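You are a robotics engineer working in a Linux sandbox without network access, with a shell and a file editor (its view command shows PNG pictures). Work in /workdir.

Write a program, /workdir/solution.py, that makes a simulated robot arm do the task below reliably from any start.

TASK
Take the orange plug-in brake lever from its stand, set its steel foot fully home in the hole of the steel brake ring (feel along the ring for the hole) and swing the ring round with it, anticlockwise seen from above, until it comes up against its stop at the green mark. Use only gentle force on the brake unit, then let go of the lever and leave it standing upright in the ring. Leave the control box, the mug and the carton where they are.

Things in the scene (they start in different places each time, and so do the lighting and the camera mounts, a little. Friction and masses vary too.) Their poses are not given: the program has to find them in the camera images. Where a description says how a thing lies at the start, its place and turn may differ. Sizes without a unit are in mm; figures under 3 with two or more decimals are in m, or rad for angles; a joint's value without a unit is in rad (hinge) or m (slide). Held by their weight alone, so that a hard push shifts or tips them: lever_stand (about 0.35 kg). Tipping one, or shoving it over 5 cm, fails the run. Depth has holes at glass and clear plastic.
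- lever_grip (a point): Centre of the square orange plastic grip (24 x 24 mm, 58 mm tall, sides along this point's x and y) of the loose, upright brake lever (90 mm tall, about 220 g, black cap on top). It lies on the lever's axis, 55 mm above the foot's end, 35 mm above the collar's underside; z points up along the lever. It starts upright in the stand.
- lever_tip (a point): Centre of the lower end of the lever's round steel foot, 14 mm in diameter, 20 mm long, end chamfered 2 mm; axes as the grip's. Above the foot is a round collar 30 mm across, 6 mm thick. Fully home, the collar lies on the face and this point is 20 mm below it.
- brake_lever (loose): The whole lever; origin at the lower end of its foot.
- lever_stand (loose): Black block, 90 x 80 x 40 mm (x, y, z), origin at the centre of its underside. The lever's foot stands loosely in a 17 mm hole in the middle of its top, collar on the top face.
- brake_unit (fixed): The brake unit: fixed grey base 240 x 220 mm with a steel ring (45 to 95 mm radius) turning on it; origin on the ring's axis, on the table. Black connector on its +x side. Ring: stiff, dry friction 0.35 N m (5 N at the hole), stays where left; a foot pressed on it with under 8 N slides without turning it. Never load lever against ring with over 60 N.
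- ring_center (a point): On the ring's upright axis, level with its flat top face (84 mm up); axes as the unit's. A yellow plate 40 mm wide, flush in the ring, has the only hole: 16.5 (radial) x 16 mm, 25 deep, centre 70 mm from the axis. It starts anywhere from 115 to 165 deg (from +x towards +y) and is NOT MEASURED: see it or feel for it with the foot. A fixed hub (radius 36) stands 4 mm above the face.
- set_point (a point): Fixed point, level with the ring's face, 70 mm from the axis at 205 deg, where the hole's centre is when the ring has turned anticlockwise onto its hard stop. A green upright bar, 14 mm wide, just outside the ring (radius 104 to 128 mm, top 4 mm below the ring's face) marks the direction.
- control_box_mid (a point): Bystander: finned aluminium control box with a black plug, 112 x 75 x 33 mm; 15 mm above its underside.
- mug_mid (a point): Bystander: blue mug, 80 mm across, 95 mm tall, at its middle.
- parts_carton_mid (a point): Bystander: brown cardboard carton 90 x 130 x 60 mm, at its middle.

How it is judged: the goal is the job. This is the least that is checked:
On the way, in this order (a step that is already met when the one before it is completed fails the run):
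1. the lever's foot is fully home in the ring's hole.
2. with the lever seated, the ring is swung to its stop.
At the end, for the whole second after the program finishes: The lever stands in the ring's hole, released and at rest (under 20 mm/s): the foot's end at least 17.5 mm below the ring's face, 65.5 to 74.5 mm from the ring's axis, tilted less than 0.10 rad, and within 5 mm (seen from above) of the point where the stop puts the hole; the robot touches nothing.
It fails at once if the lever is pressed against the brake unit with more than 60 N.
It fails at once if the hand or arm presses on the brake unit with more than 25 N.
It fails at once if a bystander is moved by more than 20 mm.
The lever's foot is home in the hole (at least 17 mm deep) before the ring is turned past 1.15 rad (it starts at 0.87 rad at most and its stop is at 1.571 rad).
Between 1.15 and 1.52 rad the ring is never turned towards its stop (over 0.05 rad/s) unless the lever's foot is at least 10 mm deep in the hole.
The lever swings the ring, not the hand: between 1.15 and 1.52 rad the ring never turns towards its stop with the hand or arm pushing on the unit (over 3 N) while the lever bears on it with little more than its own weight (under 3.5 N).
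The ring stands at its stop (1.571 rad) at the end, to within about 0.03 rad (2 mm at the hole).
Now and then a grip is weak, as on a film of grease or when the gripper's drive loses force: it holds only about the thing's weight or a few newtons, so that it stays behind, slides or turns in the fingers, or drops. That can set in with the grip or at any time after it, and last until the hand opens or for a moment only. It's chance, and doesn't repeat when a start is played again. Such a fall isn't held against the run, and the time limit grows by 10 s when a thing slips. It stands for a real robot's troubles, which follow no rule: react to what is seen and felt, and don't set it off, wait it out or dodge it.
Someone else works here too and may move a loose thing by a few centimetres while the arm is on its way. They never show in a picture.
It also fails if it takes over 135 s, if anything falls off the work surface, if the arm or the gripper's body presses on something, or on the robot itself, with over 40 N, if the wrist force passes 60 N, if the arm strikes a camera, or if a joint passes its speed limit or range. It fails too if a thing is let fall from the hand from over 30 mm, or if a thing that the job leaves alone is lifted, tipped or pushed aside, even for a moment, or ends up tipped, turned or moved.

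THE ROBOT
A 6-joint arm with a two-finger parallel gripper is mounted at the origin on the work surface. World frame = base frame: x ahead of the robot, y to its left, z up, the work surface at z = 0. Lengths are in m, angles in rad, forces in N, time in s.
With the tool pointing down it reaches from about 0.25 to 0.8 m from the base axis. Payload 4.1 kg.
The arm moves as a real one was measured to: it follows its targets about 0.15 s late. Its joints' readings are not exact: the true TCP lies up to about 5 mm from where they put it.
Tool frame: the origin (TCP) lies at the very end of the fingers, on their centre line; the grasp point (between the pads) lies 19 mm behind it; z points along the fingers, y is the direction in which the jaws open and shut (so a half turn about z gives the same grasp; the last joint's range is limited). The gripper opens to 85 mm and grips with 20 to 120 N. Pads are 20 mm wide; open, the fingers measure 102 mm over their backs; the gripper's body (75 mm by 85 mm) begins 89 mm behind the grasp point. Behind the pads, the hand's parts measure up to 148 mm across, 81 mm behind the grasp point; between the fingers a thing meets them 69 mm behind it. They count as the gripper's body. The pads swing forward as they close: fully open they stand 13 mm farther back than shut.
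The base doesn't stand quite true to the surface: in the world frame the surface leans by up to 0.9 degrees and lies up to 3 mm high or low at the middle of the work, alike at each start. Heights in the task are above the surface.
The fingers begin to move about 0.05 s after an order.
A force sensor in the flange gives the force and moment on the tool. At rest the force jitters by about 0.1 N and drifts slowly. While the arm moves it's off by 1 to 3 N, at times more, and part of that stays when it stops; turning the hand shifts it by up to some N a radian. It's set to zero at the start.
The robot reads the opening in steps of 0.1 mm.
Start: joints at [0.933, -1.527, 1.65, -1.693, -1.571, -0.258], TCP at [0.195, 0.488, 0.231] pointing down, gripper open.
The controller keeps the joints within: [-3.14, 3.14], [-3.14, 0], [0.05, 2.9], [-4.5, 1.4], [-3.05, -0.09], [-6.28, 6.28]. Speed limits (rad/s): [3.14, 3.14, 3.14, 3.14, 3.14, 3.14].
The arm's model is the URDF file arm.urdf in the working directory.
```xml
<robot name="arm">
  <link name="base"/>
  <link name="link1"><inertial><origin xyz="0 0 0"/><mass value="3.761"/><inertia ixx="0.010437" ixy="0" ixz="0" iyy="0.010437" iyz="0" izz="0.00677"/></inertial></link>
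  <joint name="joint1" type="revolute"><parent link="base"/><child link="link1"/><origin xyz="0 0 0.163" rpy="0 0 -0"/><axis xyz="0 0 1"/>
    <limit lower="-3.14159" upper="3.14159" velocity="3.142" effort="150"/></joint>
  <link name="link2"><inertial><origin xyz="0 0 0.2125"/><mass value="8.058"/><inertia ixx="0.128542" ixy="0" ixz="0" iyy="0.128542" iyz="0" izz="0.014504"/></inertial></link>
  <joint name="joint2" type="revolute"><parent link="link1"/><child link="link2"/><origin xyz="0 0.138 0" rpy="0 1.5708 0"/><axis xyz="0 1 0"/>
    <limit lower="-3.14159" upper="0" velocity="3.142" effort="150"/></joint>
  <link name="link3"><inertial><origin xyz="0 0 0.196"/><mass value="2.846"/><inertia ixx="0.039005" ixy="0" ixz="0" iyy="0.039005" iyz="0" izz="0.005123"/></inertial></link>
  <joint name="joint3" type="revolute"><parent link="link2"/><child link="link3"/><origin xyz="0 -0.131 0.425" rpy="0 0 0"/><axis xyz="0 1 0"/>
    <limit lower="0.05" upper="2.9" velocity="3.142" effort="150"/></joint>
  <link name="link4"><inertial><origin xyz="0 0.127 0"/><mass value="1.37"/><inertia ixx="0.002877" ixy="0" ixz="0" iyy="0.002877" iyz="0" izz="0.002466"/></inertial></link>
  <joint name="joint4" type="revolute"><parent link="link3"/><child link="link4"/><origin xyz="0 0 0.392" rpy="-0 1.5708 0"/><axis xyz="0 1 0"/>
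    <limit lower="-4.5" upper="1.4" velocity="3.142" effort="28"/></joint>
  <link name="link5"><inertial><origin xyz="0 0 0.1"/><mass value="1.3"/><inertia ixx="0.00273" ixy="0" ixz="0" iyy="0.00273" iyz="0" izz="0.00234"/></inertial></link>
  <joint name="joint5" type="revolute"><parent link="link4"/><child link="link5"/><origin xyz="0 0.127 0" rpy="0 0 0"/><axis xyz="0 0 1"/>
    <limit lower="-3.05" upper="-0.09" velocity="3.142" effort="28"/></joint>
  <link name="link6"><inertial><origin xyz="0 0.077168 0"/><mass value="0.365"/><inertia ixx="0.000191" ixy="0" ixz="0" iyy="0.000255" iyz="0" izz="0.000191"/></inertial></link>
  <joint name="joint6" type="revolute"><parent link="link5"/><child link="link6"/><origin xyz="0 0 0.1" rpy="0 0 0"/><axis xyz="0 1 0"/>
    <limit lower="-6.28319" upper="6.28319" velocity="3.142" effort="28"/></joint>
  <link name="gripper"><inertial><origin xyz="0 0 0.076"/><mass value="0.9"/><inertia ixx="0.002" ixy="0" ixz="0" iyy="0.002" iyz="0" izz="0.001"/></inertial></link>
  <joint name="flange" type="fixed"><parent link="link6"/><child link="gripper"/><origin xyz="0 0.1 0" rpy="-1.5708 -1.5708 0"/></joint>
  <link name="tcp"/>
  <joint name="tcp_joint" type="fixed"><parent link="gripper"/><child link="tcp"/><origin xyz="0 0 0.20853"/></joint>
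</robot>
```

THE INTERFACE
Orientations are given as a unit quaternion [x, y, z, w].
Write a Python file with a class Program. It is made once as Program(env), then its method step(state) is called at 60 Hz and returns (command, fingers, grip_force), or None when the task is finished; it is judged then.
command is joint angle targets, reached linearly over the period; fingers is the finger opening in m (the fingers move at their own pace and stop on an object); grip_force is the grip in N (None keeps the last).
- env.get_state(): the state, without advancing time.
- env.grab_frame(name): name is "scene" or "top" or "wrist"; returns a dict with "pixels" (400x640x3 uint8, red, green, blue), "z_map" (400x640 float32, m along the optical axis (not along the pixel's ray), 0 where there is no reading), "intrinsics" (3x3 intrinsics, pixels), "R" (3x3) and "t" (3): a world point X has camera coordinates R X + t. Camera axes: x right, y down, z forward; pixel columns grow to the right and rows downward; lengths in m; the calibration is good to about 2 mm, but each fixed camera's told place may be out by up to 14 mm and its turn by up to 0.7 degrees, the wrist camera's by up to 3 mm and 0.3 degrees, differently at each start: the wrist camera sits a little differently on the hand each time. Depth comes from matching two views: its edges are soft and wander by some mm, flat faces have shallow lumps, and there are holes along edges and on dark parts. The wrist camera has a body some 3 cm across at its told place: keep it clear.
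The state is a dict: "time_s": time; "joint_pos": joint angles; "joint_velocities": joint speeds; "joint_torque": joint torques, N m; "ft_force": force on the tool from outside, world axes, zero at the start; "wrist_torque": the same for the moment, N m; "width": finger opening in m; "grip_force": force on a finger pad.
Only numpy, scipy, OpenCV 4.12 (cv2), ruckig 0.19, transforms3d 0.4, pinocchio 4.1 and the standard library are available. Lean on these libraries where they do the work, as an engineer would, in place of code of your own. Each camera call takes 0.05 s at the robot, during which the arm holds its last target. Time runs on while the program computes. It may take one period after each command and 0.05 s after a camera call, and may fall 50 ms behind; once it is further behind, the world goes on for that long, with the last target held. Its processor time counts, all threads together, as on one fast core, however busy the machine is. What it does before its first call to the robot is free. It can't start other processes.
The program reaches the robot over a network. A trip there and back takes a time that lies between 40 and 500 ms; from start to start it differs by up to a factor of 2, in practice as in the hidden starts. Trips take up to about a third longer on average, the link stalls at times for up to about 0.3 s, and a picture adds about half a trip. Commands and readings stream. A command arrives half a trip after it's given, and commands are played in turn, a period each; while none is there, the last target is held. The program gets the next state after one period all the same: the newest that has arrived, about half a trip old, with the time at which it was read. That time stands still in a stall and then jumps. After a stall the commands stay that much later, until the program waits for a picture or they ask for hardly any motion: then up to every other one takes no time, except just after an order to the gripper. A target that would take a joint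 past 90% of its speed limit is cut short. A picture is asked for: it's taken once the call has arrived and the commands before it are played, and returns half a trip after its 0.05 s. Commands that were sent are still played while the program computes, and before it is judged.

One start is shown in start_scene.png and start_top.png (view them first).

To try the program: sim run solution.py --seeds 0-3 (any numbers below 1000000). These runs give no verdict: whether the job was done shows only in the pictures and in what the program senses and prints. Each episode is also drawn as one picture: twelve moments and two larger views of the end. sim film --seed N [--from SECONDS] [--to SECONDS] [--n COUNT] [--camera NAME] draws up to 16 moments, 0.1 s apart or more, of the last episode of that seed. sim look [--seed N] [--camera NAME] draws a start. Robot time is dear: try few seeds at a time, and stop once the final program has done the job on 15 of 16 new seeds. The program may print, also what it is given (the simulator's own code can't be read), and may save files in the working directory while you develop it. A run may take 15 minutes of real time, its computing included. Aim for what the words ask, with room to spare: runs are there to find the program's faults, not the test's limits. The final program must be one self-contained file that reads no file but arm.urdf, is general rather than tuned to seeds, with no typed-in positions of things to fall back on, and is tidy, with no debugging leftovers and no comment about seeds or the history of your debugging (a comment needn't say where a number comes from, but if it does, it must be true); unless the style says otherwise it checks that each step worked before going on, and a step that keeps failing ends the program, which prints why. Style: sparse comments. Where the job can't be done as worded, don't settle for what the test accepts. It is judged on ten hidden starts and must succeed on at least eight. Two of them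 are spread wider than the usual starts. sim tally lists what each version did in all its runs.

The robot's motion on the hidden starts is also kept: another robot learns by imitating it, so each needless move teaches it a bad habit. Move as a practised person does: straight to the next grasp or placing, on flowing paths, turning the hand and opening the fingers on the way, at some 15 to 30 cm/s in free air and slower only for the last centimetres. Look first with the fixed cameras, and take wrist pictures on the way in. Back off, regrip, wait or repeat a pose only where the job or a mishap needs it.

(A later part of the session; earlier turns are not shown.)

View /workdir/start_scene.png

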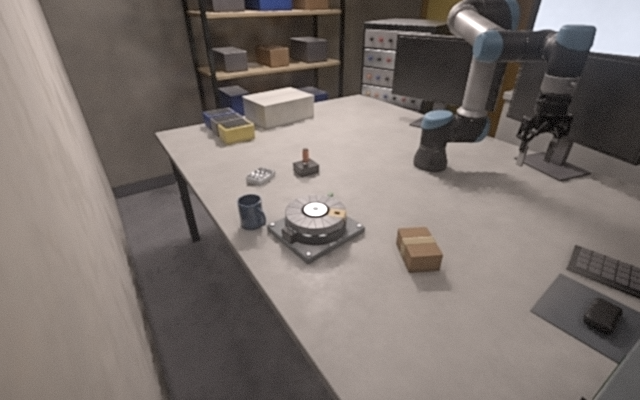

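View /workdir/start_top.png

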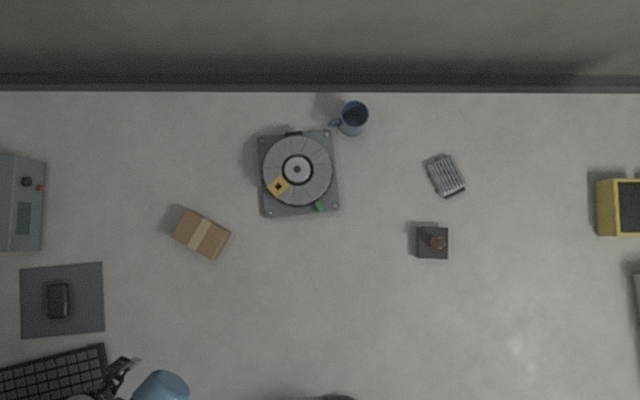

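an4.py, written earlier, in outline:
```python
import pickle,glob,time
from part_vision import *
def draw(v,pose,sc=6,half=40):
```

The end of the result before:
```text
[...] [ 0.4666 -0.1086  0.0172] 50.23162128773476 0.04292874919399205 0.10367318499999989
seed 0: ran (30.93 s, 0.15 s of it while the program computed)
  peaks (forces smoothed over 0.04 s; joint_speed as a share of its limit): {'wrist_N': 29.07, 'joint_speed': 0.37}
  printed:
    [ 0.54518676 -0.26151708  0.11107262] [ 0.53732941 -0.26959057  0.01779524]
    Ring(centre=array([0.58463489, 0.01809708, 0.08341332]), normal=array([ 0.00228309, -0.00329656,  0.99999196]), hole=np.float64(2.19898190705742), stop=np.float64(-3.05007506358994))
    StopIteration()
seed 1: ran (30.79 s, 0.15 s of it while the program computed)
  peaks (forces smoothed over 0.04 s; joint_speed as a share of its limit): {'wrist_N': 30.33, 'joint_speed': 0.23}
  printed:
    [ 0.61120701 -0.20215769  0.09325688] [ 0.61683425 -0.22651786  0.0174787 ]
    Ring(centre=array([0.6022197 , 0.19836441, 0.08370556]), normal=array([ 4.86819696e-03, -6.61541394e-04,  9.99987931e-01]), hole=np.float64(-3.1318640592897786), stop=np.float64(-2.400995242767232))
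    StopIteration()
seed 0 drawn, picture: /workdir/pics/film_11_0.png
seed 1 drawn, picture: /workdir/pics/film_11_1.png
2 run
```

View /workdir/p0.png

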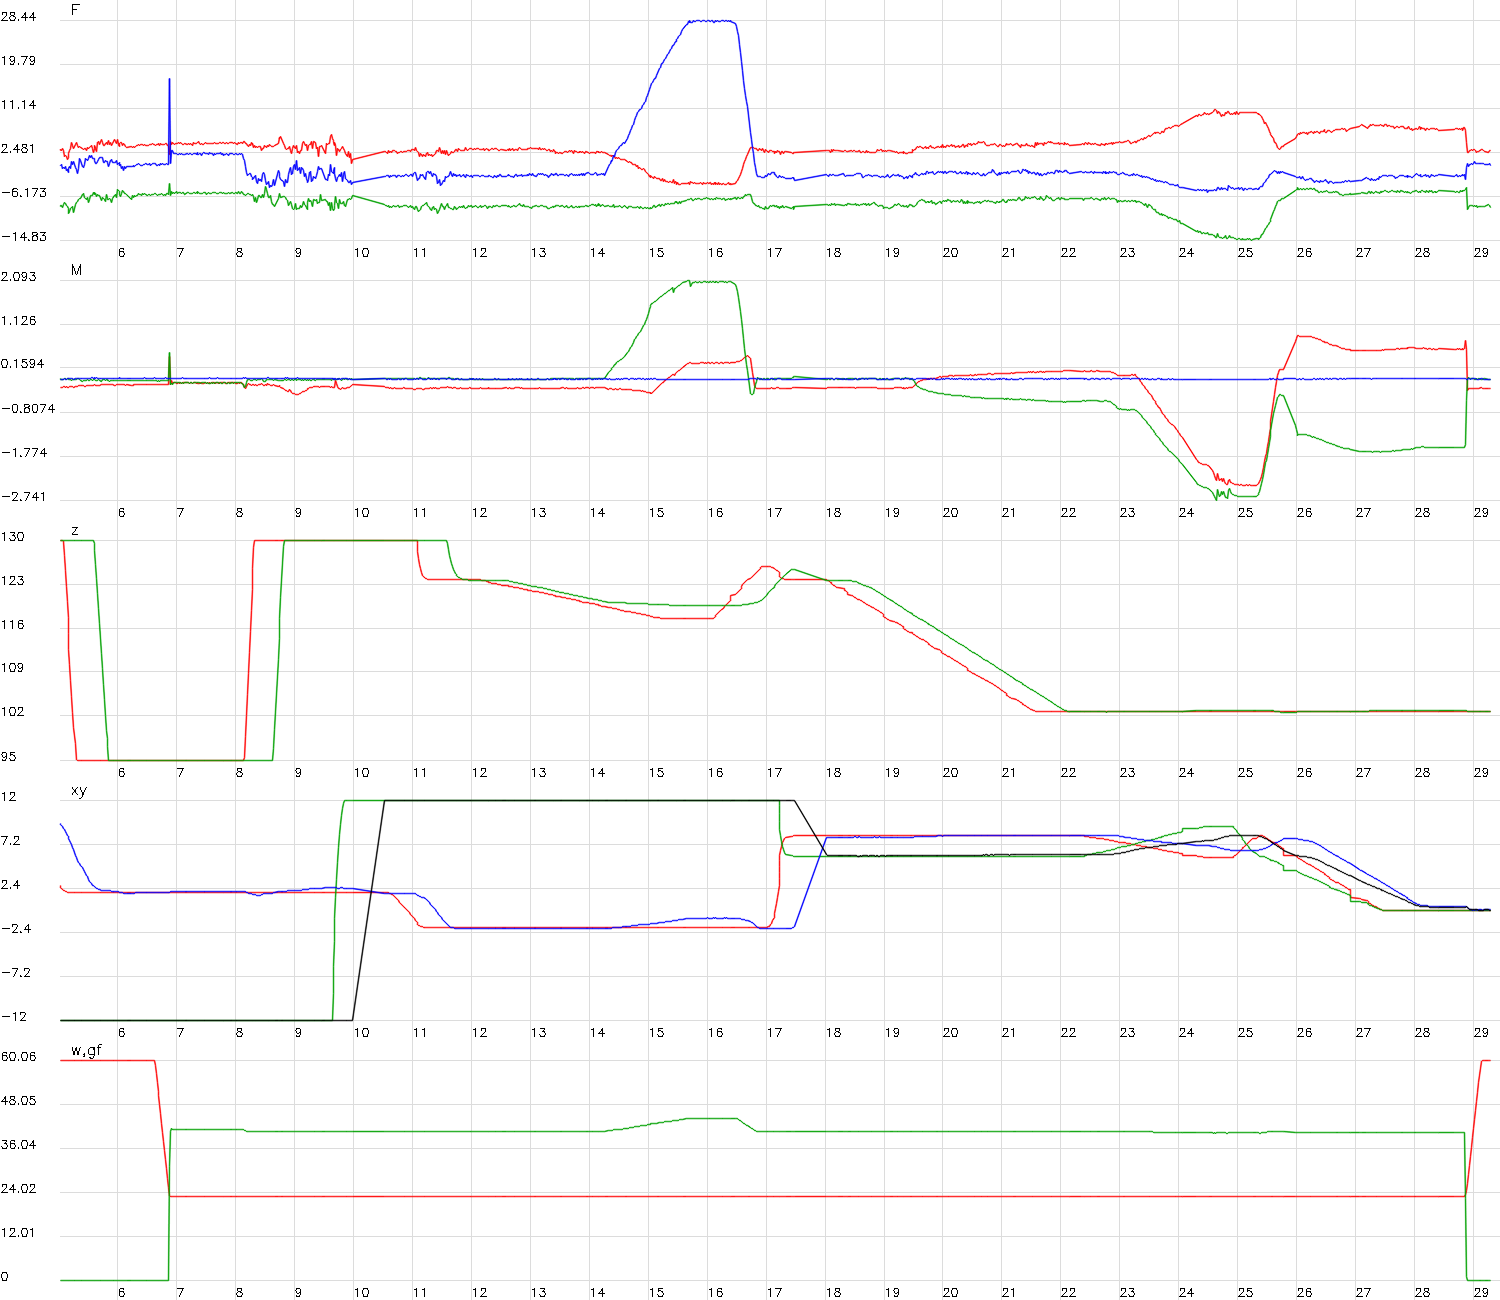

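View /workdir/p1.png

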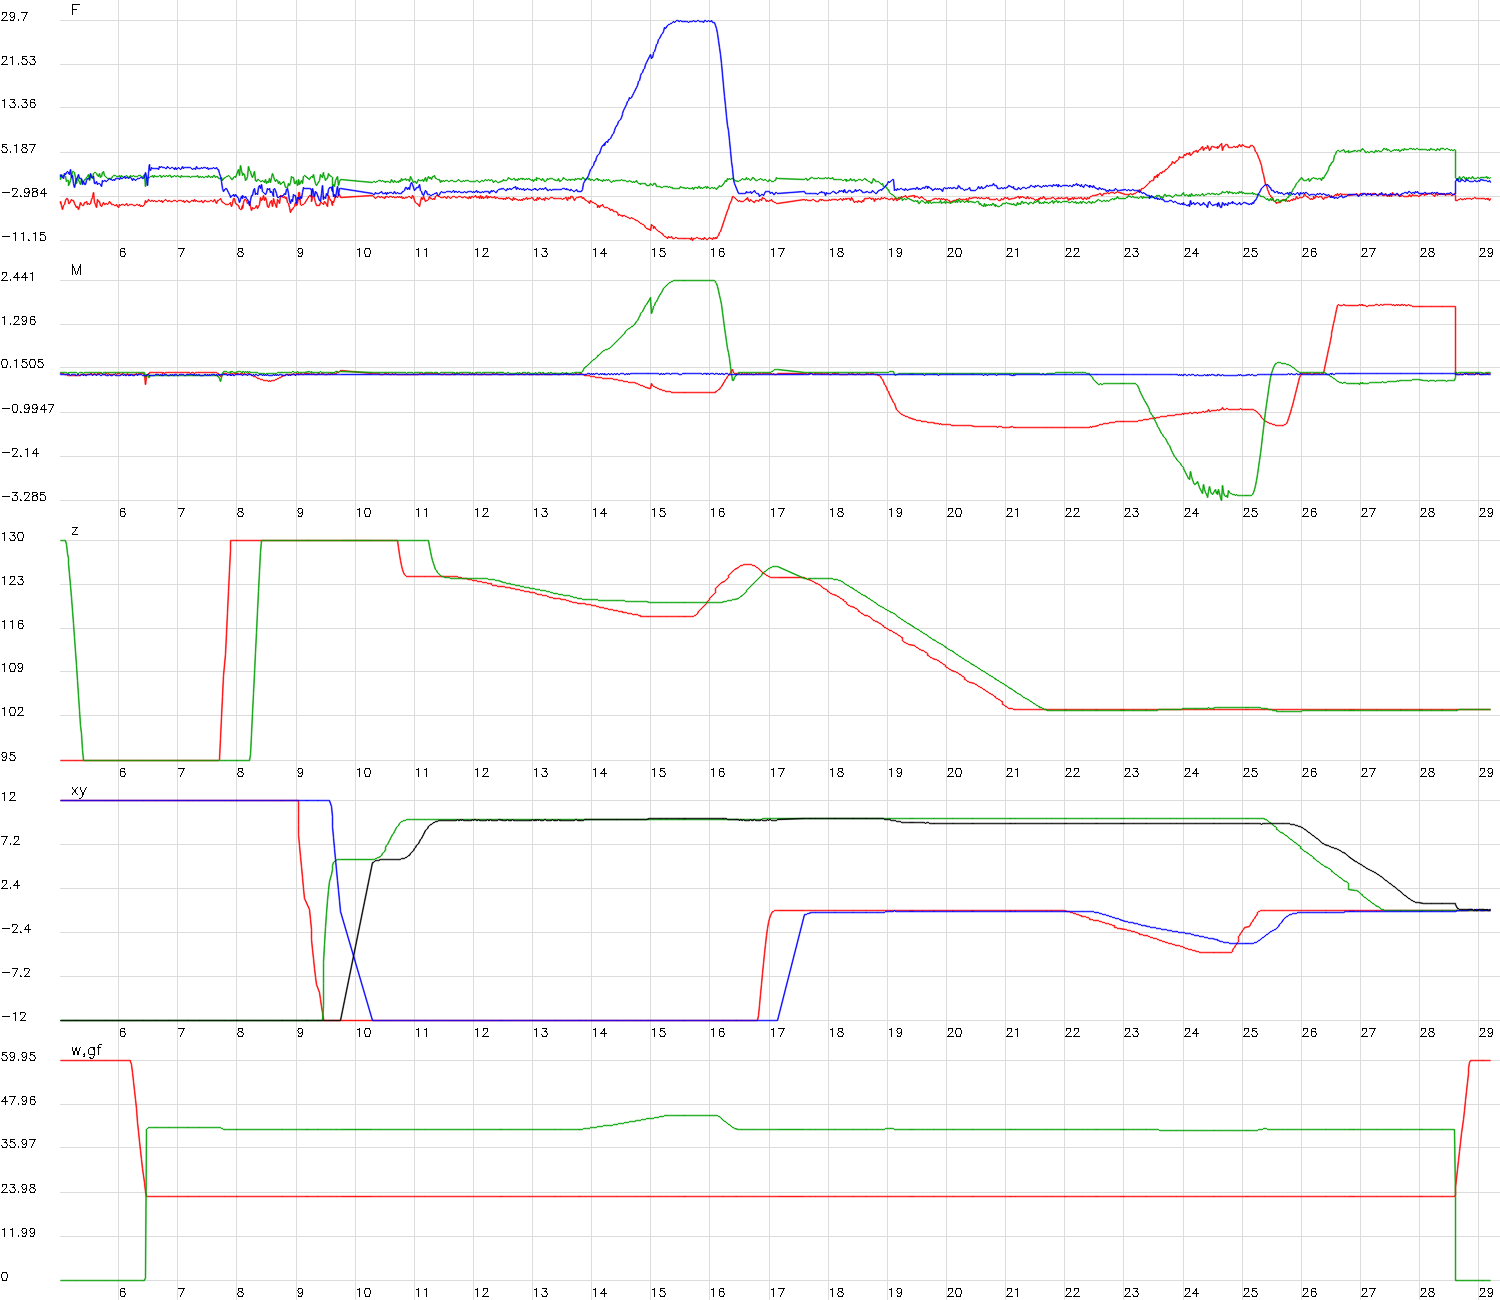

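```bash
cd /workdir; cat > an7.py <<'E'
from an4 import *
rows=[];big=[]
CAM=None
for k,fn in enumerate(sorted(glob.glob('data/p2*'))):
    fr,log=pickle.load(open(fn,'rb')); row=[]
    v=View(fr[0]); h,reach=table_heights(v); r=locate_ring(v,h,reach)
    for F in fr[2:]:
        v=View(F); T=pin.SE3(F['cmd']); cam=pin.SE3(v.R.T,v.eye)
        M=pin.SE3(pin.Quaternion(np.array([[-0.0002,-0.9739,-0.2269],[1.,-0.0003,0.0003],[-0.0004,-0.2269,0.9739]])).normalized().matrix(),np.array([0.0672,0.0029,-0.1887]))
        T=cam*M.inverse()
        g=T*pin.SE3(np.diag([1.,-1,-1]),np.array([0,0,.036]))
        for fd in ([0,1,2],[0,1,2,4],[0,1,2,3,4,5]):
            p,m=fit_lever(v,[g],fd); rel=g.inverse()*p; print(fd,rel.translation*1000,np.degrees(pin.log3(rel.rotation)),m)
            if len(fd)==4: row.append(draw(v,p,4,60))
        try:
            r=measure_ring(v,r); print(r.centre,r.at(r.hole),r.stop); big.append(drawring(v,r))
        except Failure as e: print(e)
    rows.append(np.hstack(row))
cv2.imwrite('m.png',np.vstack([np.hstack(rows),np.hstack([big[0],big[2]])]))
E
python an7.py
```

View /workdir/m.png

```text
[0, 1, 2] [-0.1444 -0.8963  0.0865] [0. 0. 0.] 0.10652888432620294
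[0, 1, 2, 4] [-0.9532 -0.9076  0.1048] [0.     0.7311 0.    ] 0.10218126946624474
[0, 1, 2, 3, 4, 5] [-0.9159 -2.3958  0.1236] [-1.0177  0.7227  0.9634] 0.10048569116867252
[0.5846 0.0181 0.0834] [0.5435 0.0747 0.0837] -3.050084840735542
[0, 1, 2] [-0.1584 -0.8983  0.0829] [0. 0. 0.] 0.13790973859214803
[0, 1, 2, 4] [-1.2536 -0.8807  0.0945] [0.     1.0056 0.    ] 0.12959838424986928
[0, 1, 2, 3, 4, 5] [-1.2167 -1.1833  0.0971] [-0.1674  0.9834  0.7962] 0.12993032496301504
[0.5847 0.018  0.0835] [0.5441 0.075  0.0837] -3.0503233127516385
[0, 1, 2] [ 0.6723  1.9812 -0.0562] [0. 0. 0.] 0.20179532075451925
[0, 1, 2, 4] [-0.3802  2.0186 -0.0376] [0.     0.9384 0.    ] 0.18571682498842498
[0, 1, 2, 3, 4, 5] [-0.3419 -1.006  -0.0083] [-2.1557  0.8877 -0.5257] 0.17994163023378593
[0.6022 0.1984 0.0837] [0.5322 0.1977 0.084 ] -2.40109170754182
[0, 1, 2] [ 0.6477  1.9439 -0.0618] [0. 0. 0.] 0.16244253752052498
[0, 1, 2, 4] [-0.0867  1.9766 -0.0424] [0.     0.6721 0.    ] 0.15438067127334953
[0, 1, 2, 3, 4, 5] [-0.069   0.6169 -0.0279] [-0.9736  0.6479 -0.4809] 0.15460415496932955
[0.6023 0.1985 0.0838] [0.5324 0.1977 0.0841] -2.3989449216673226
```

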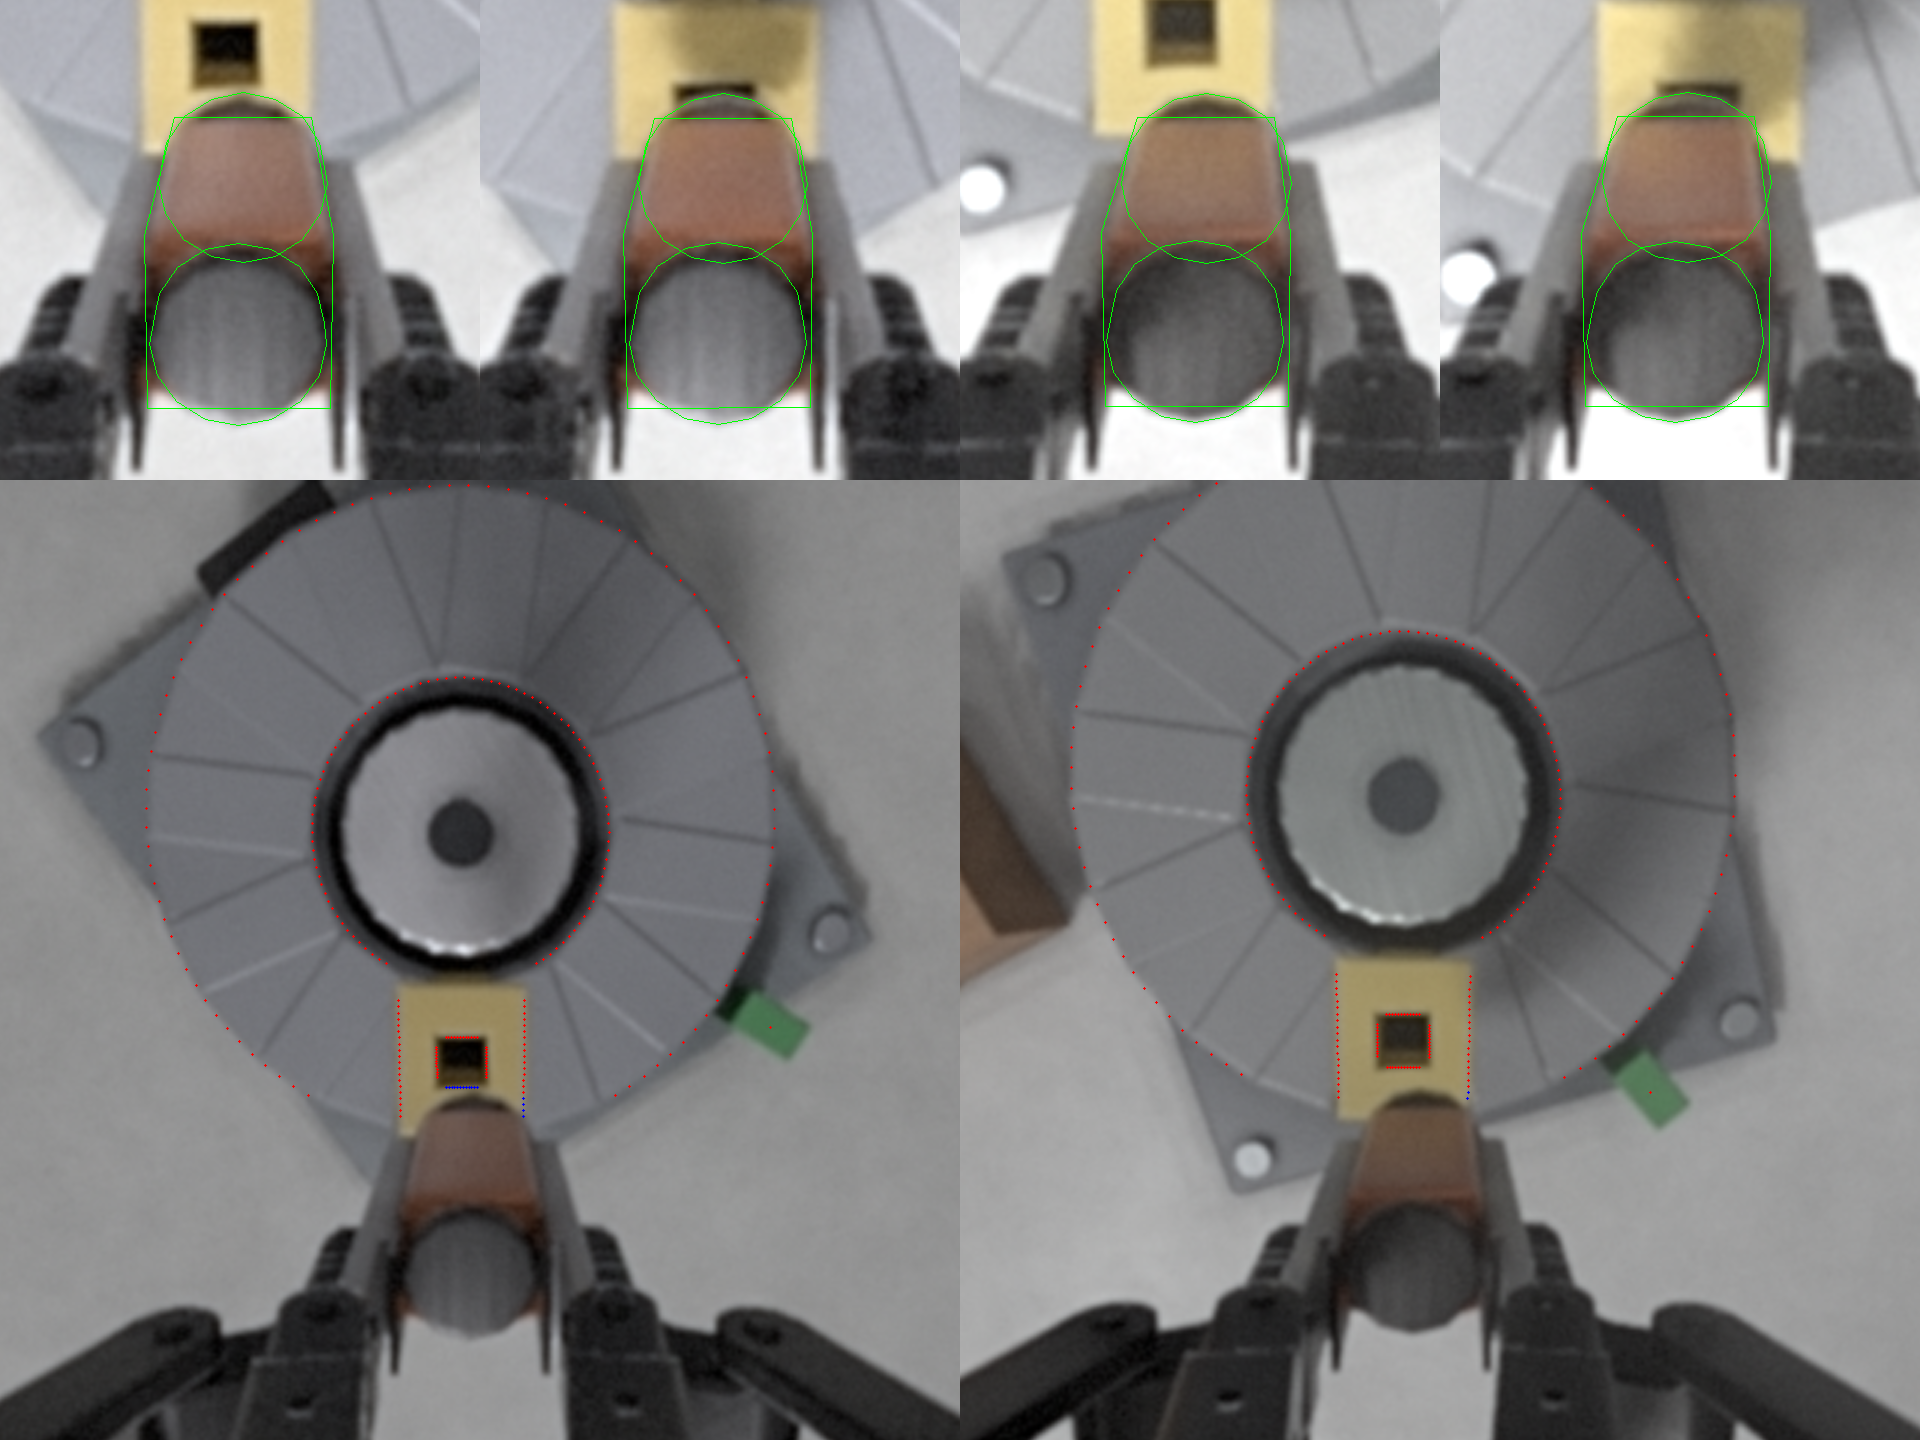

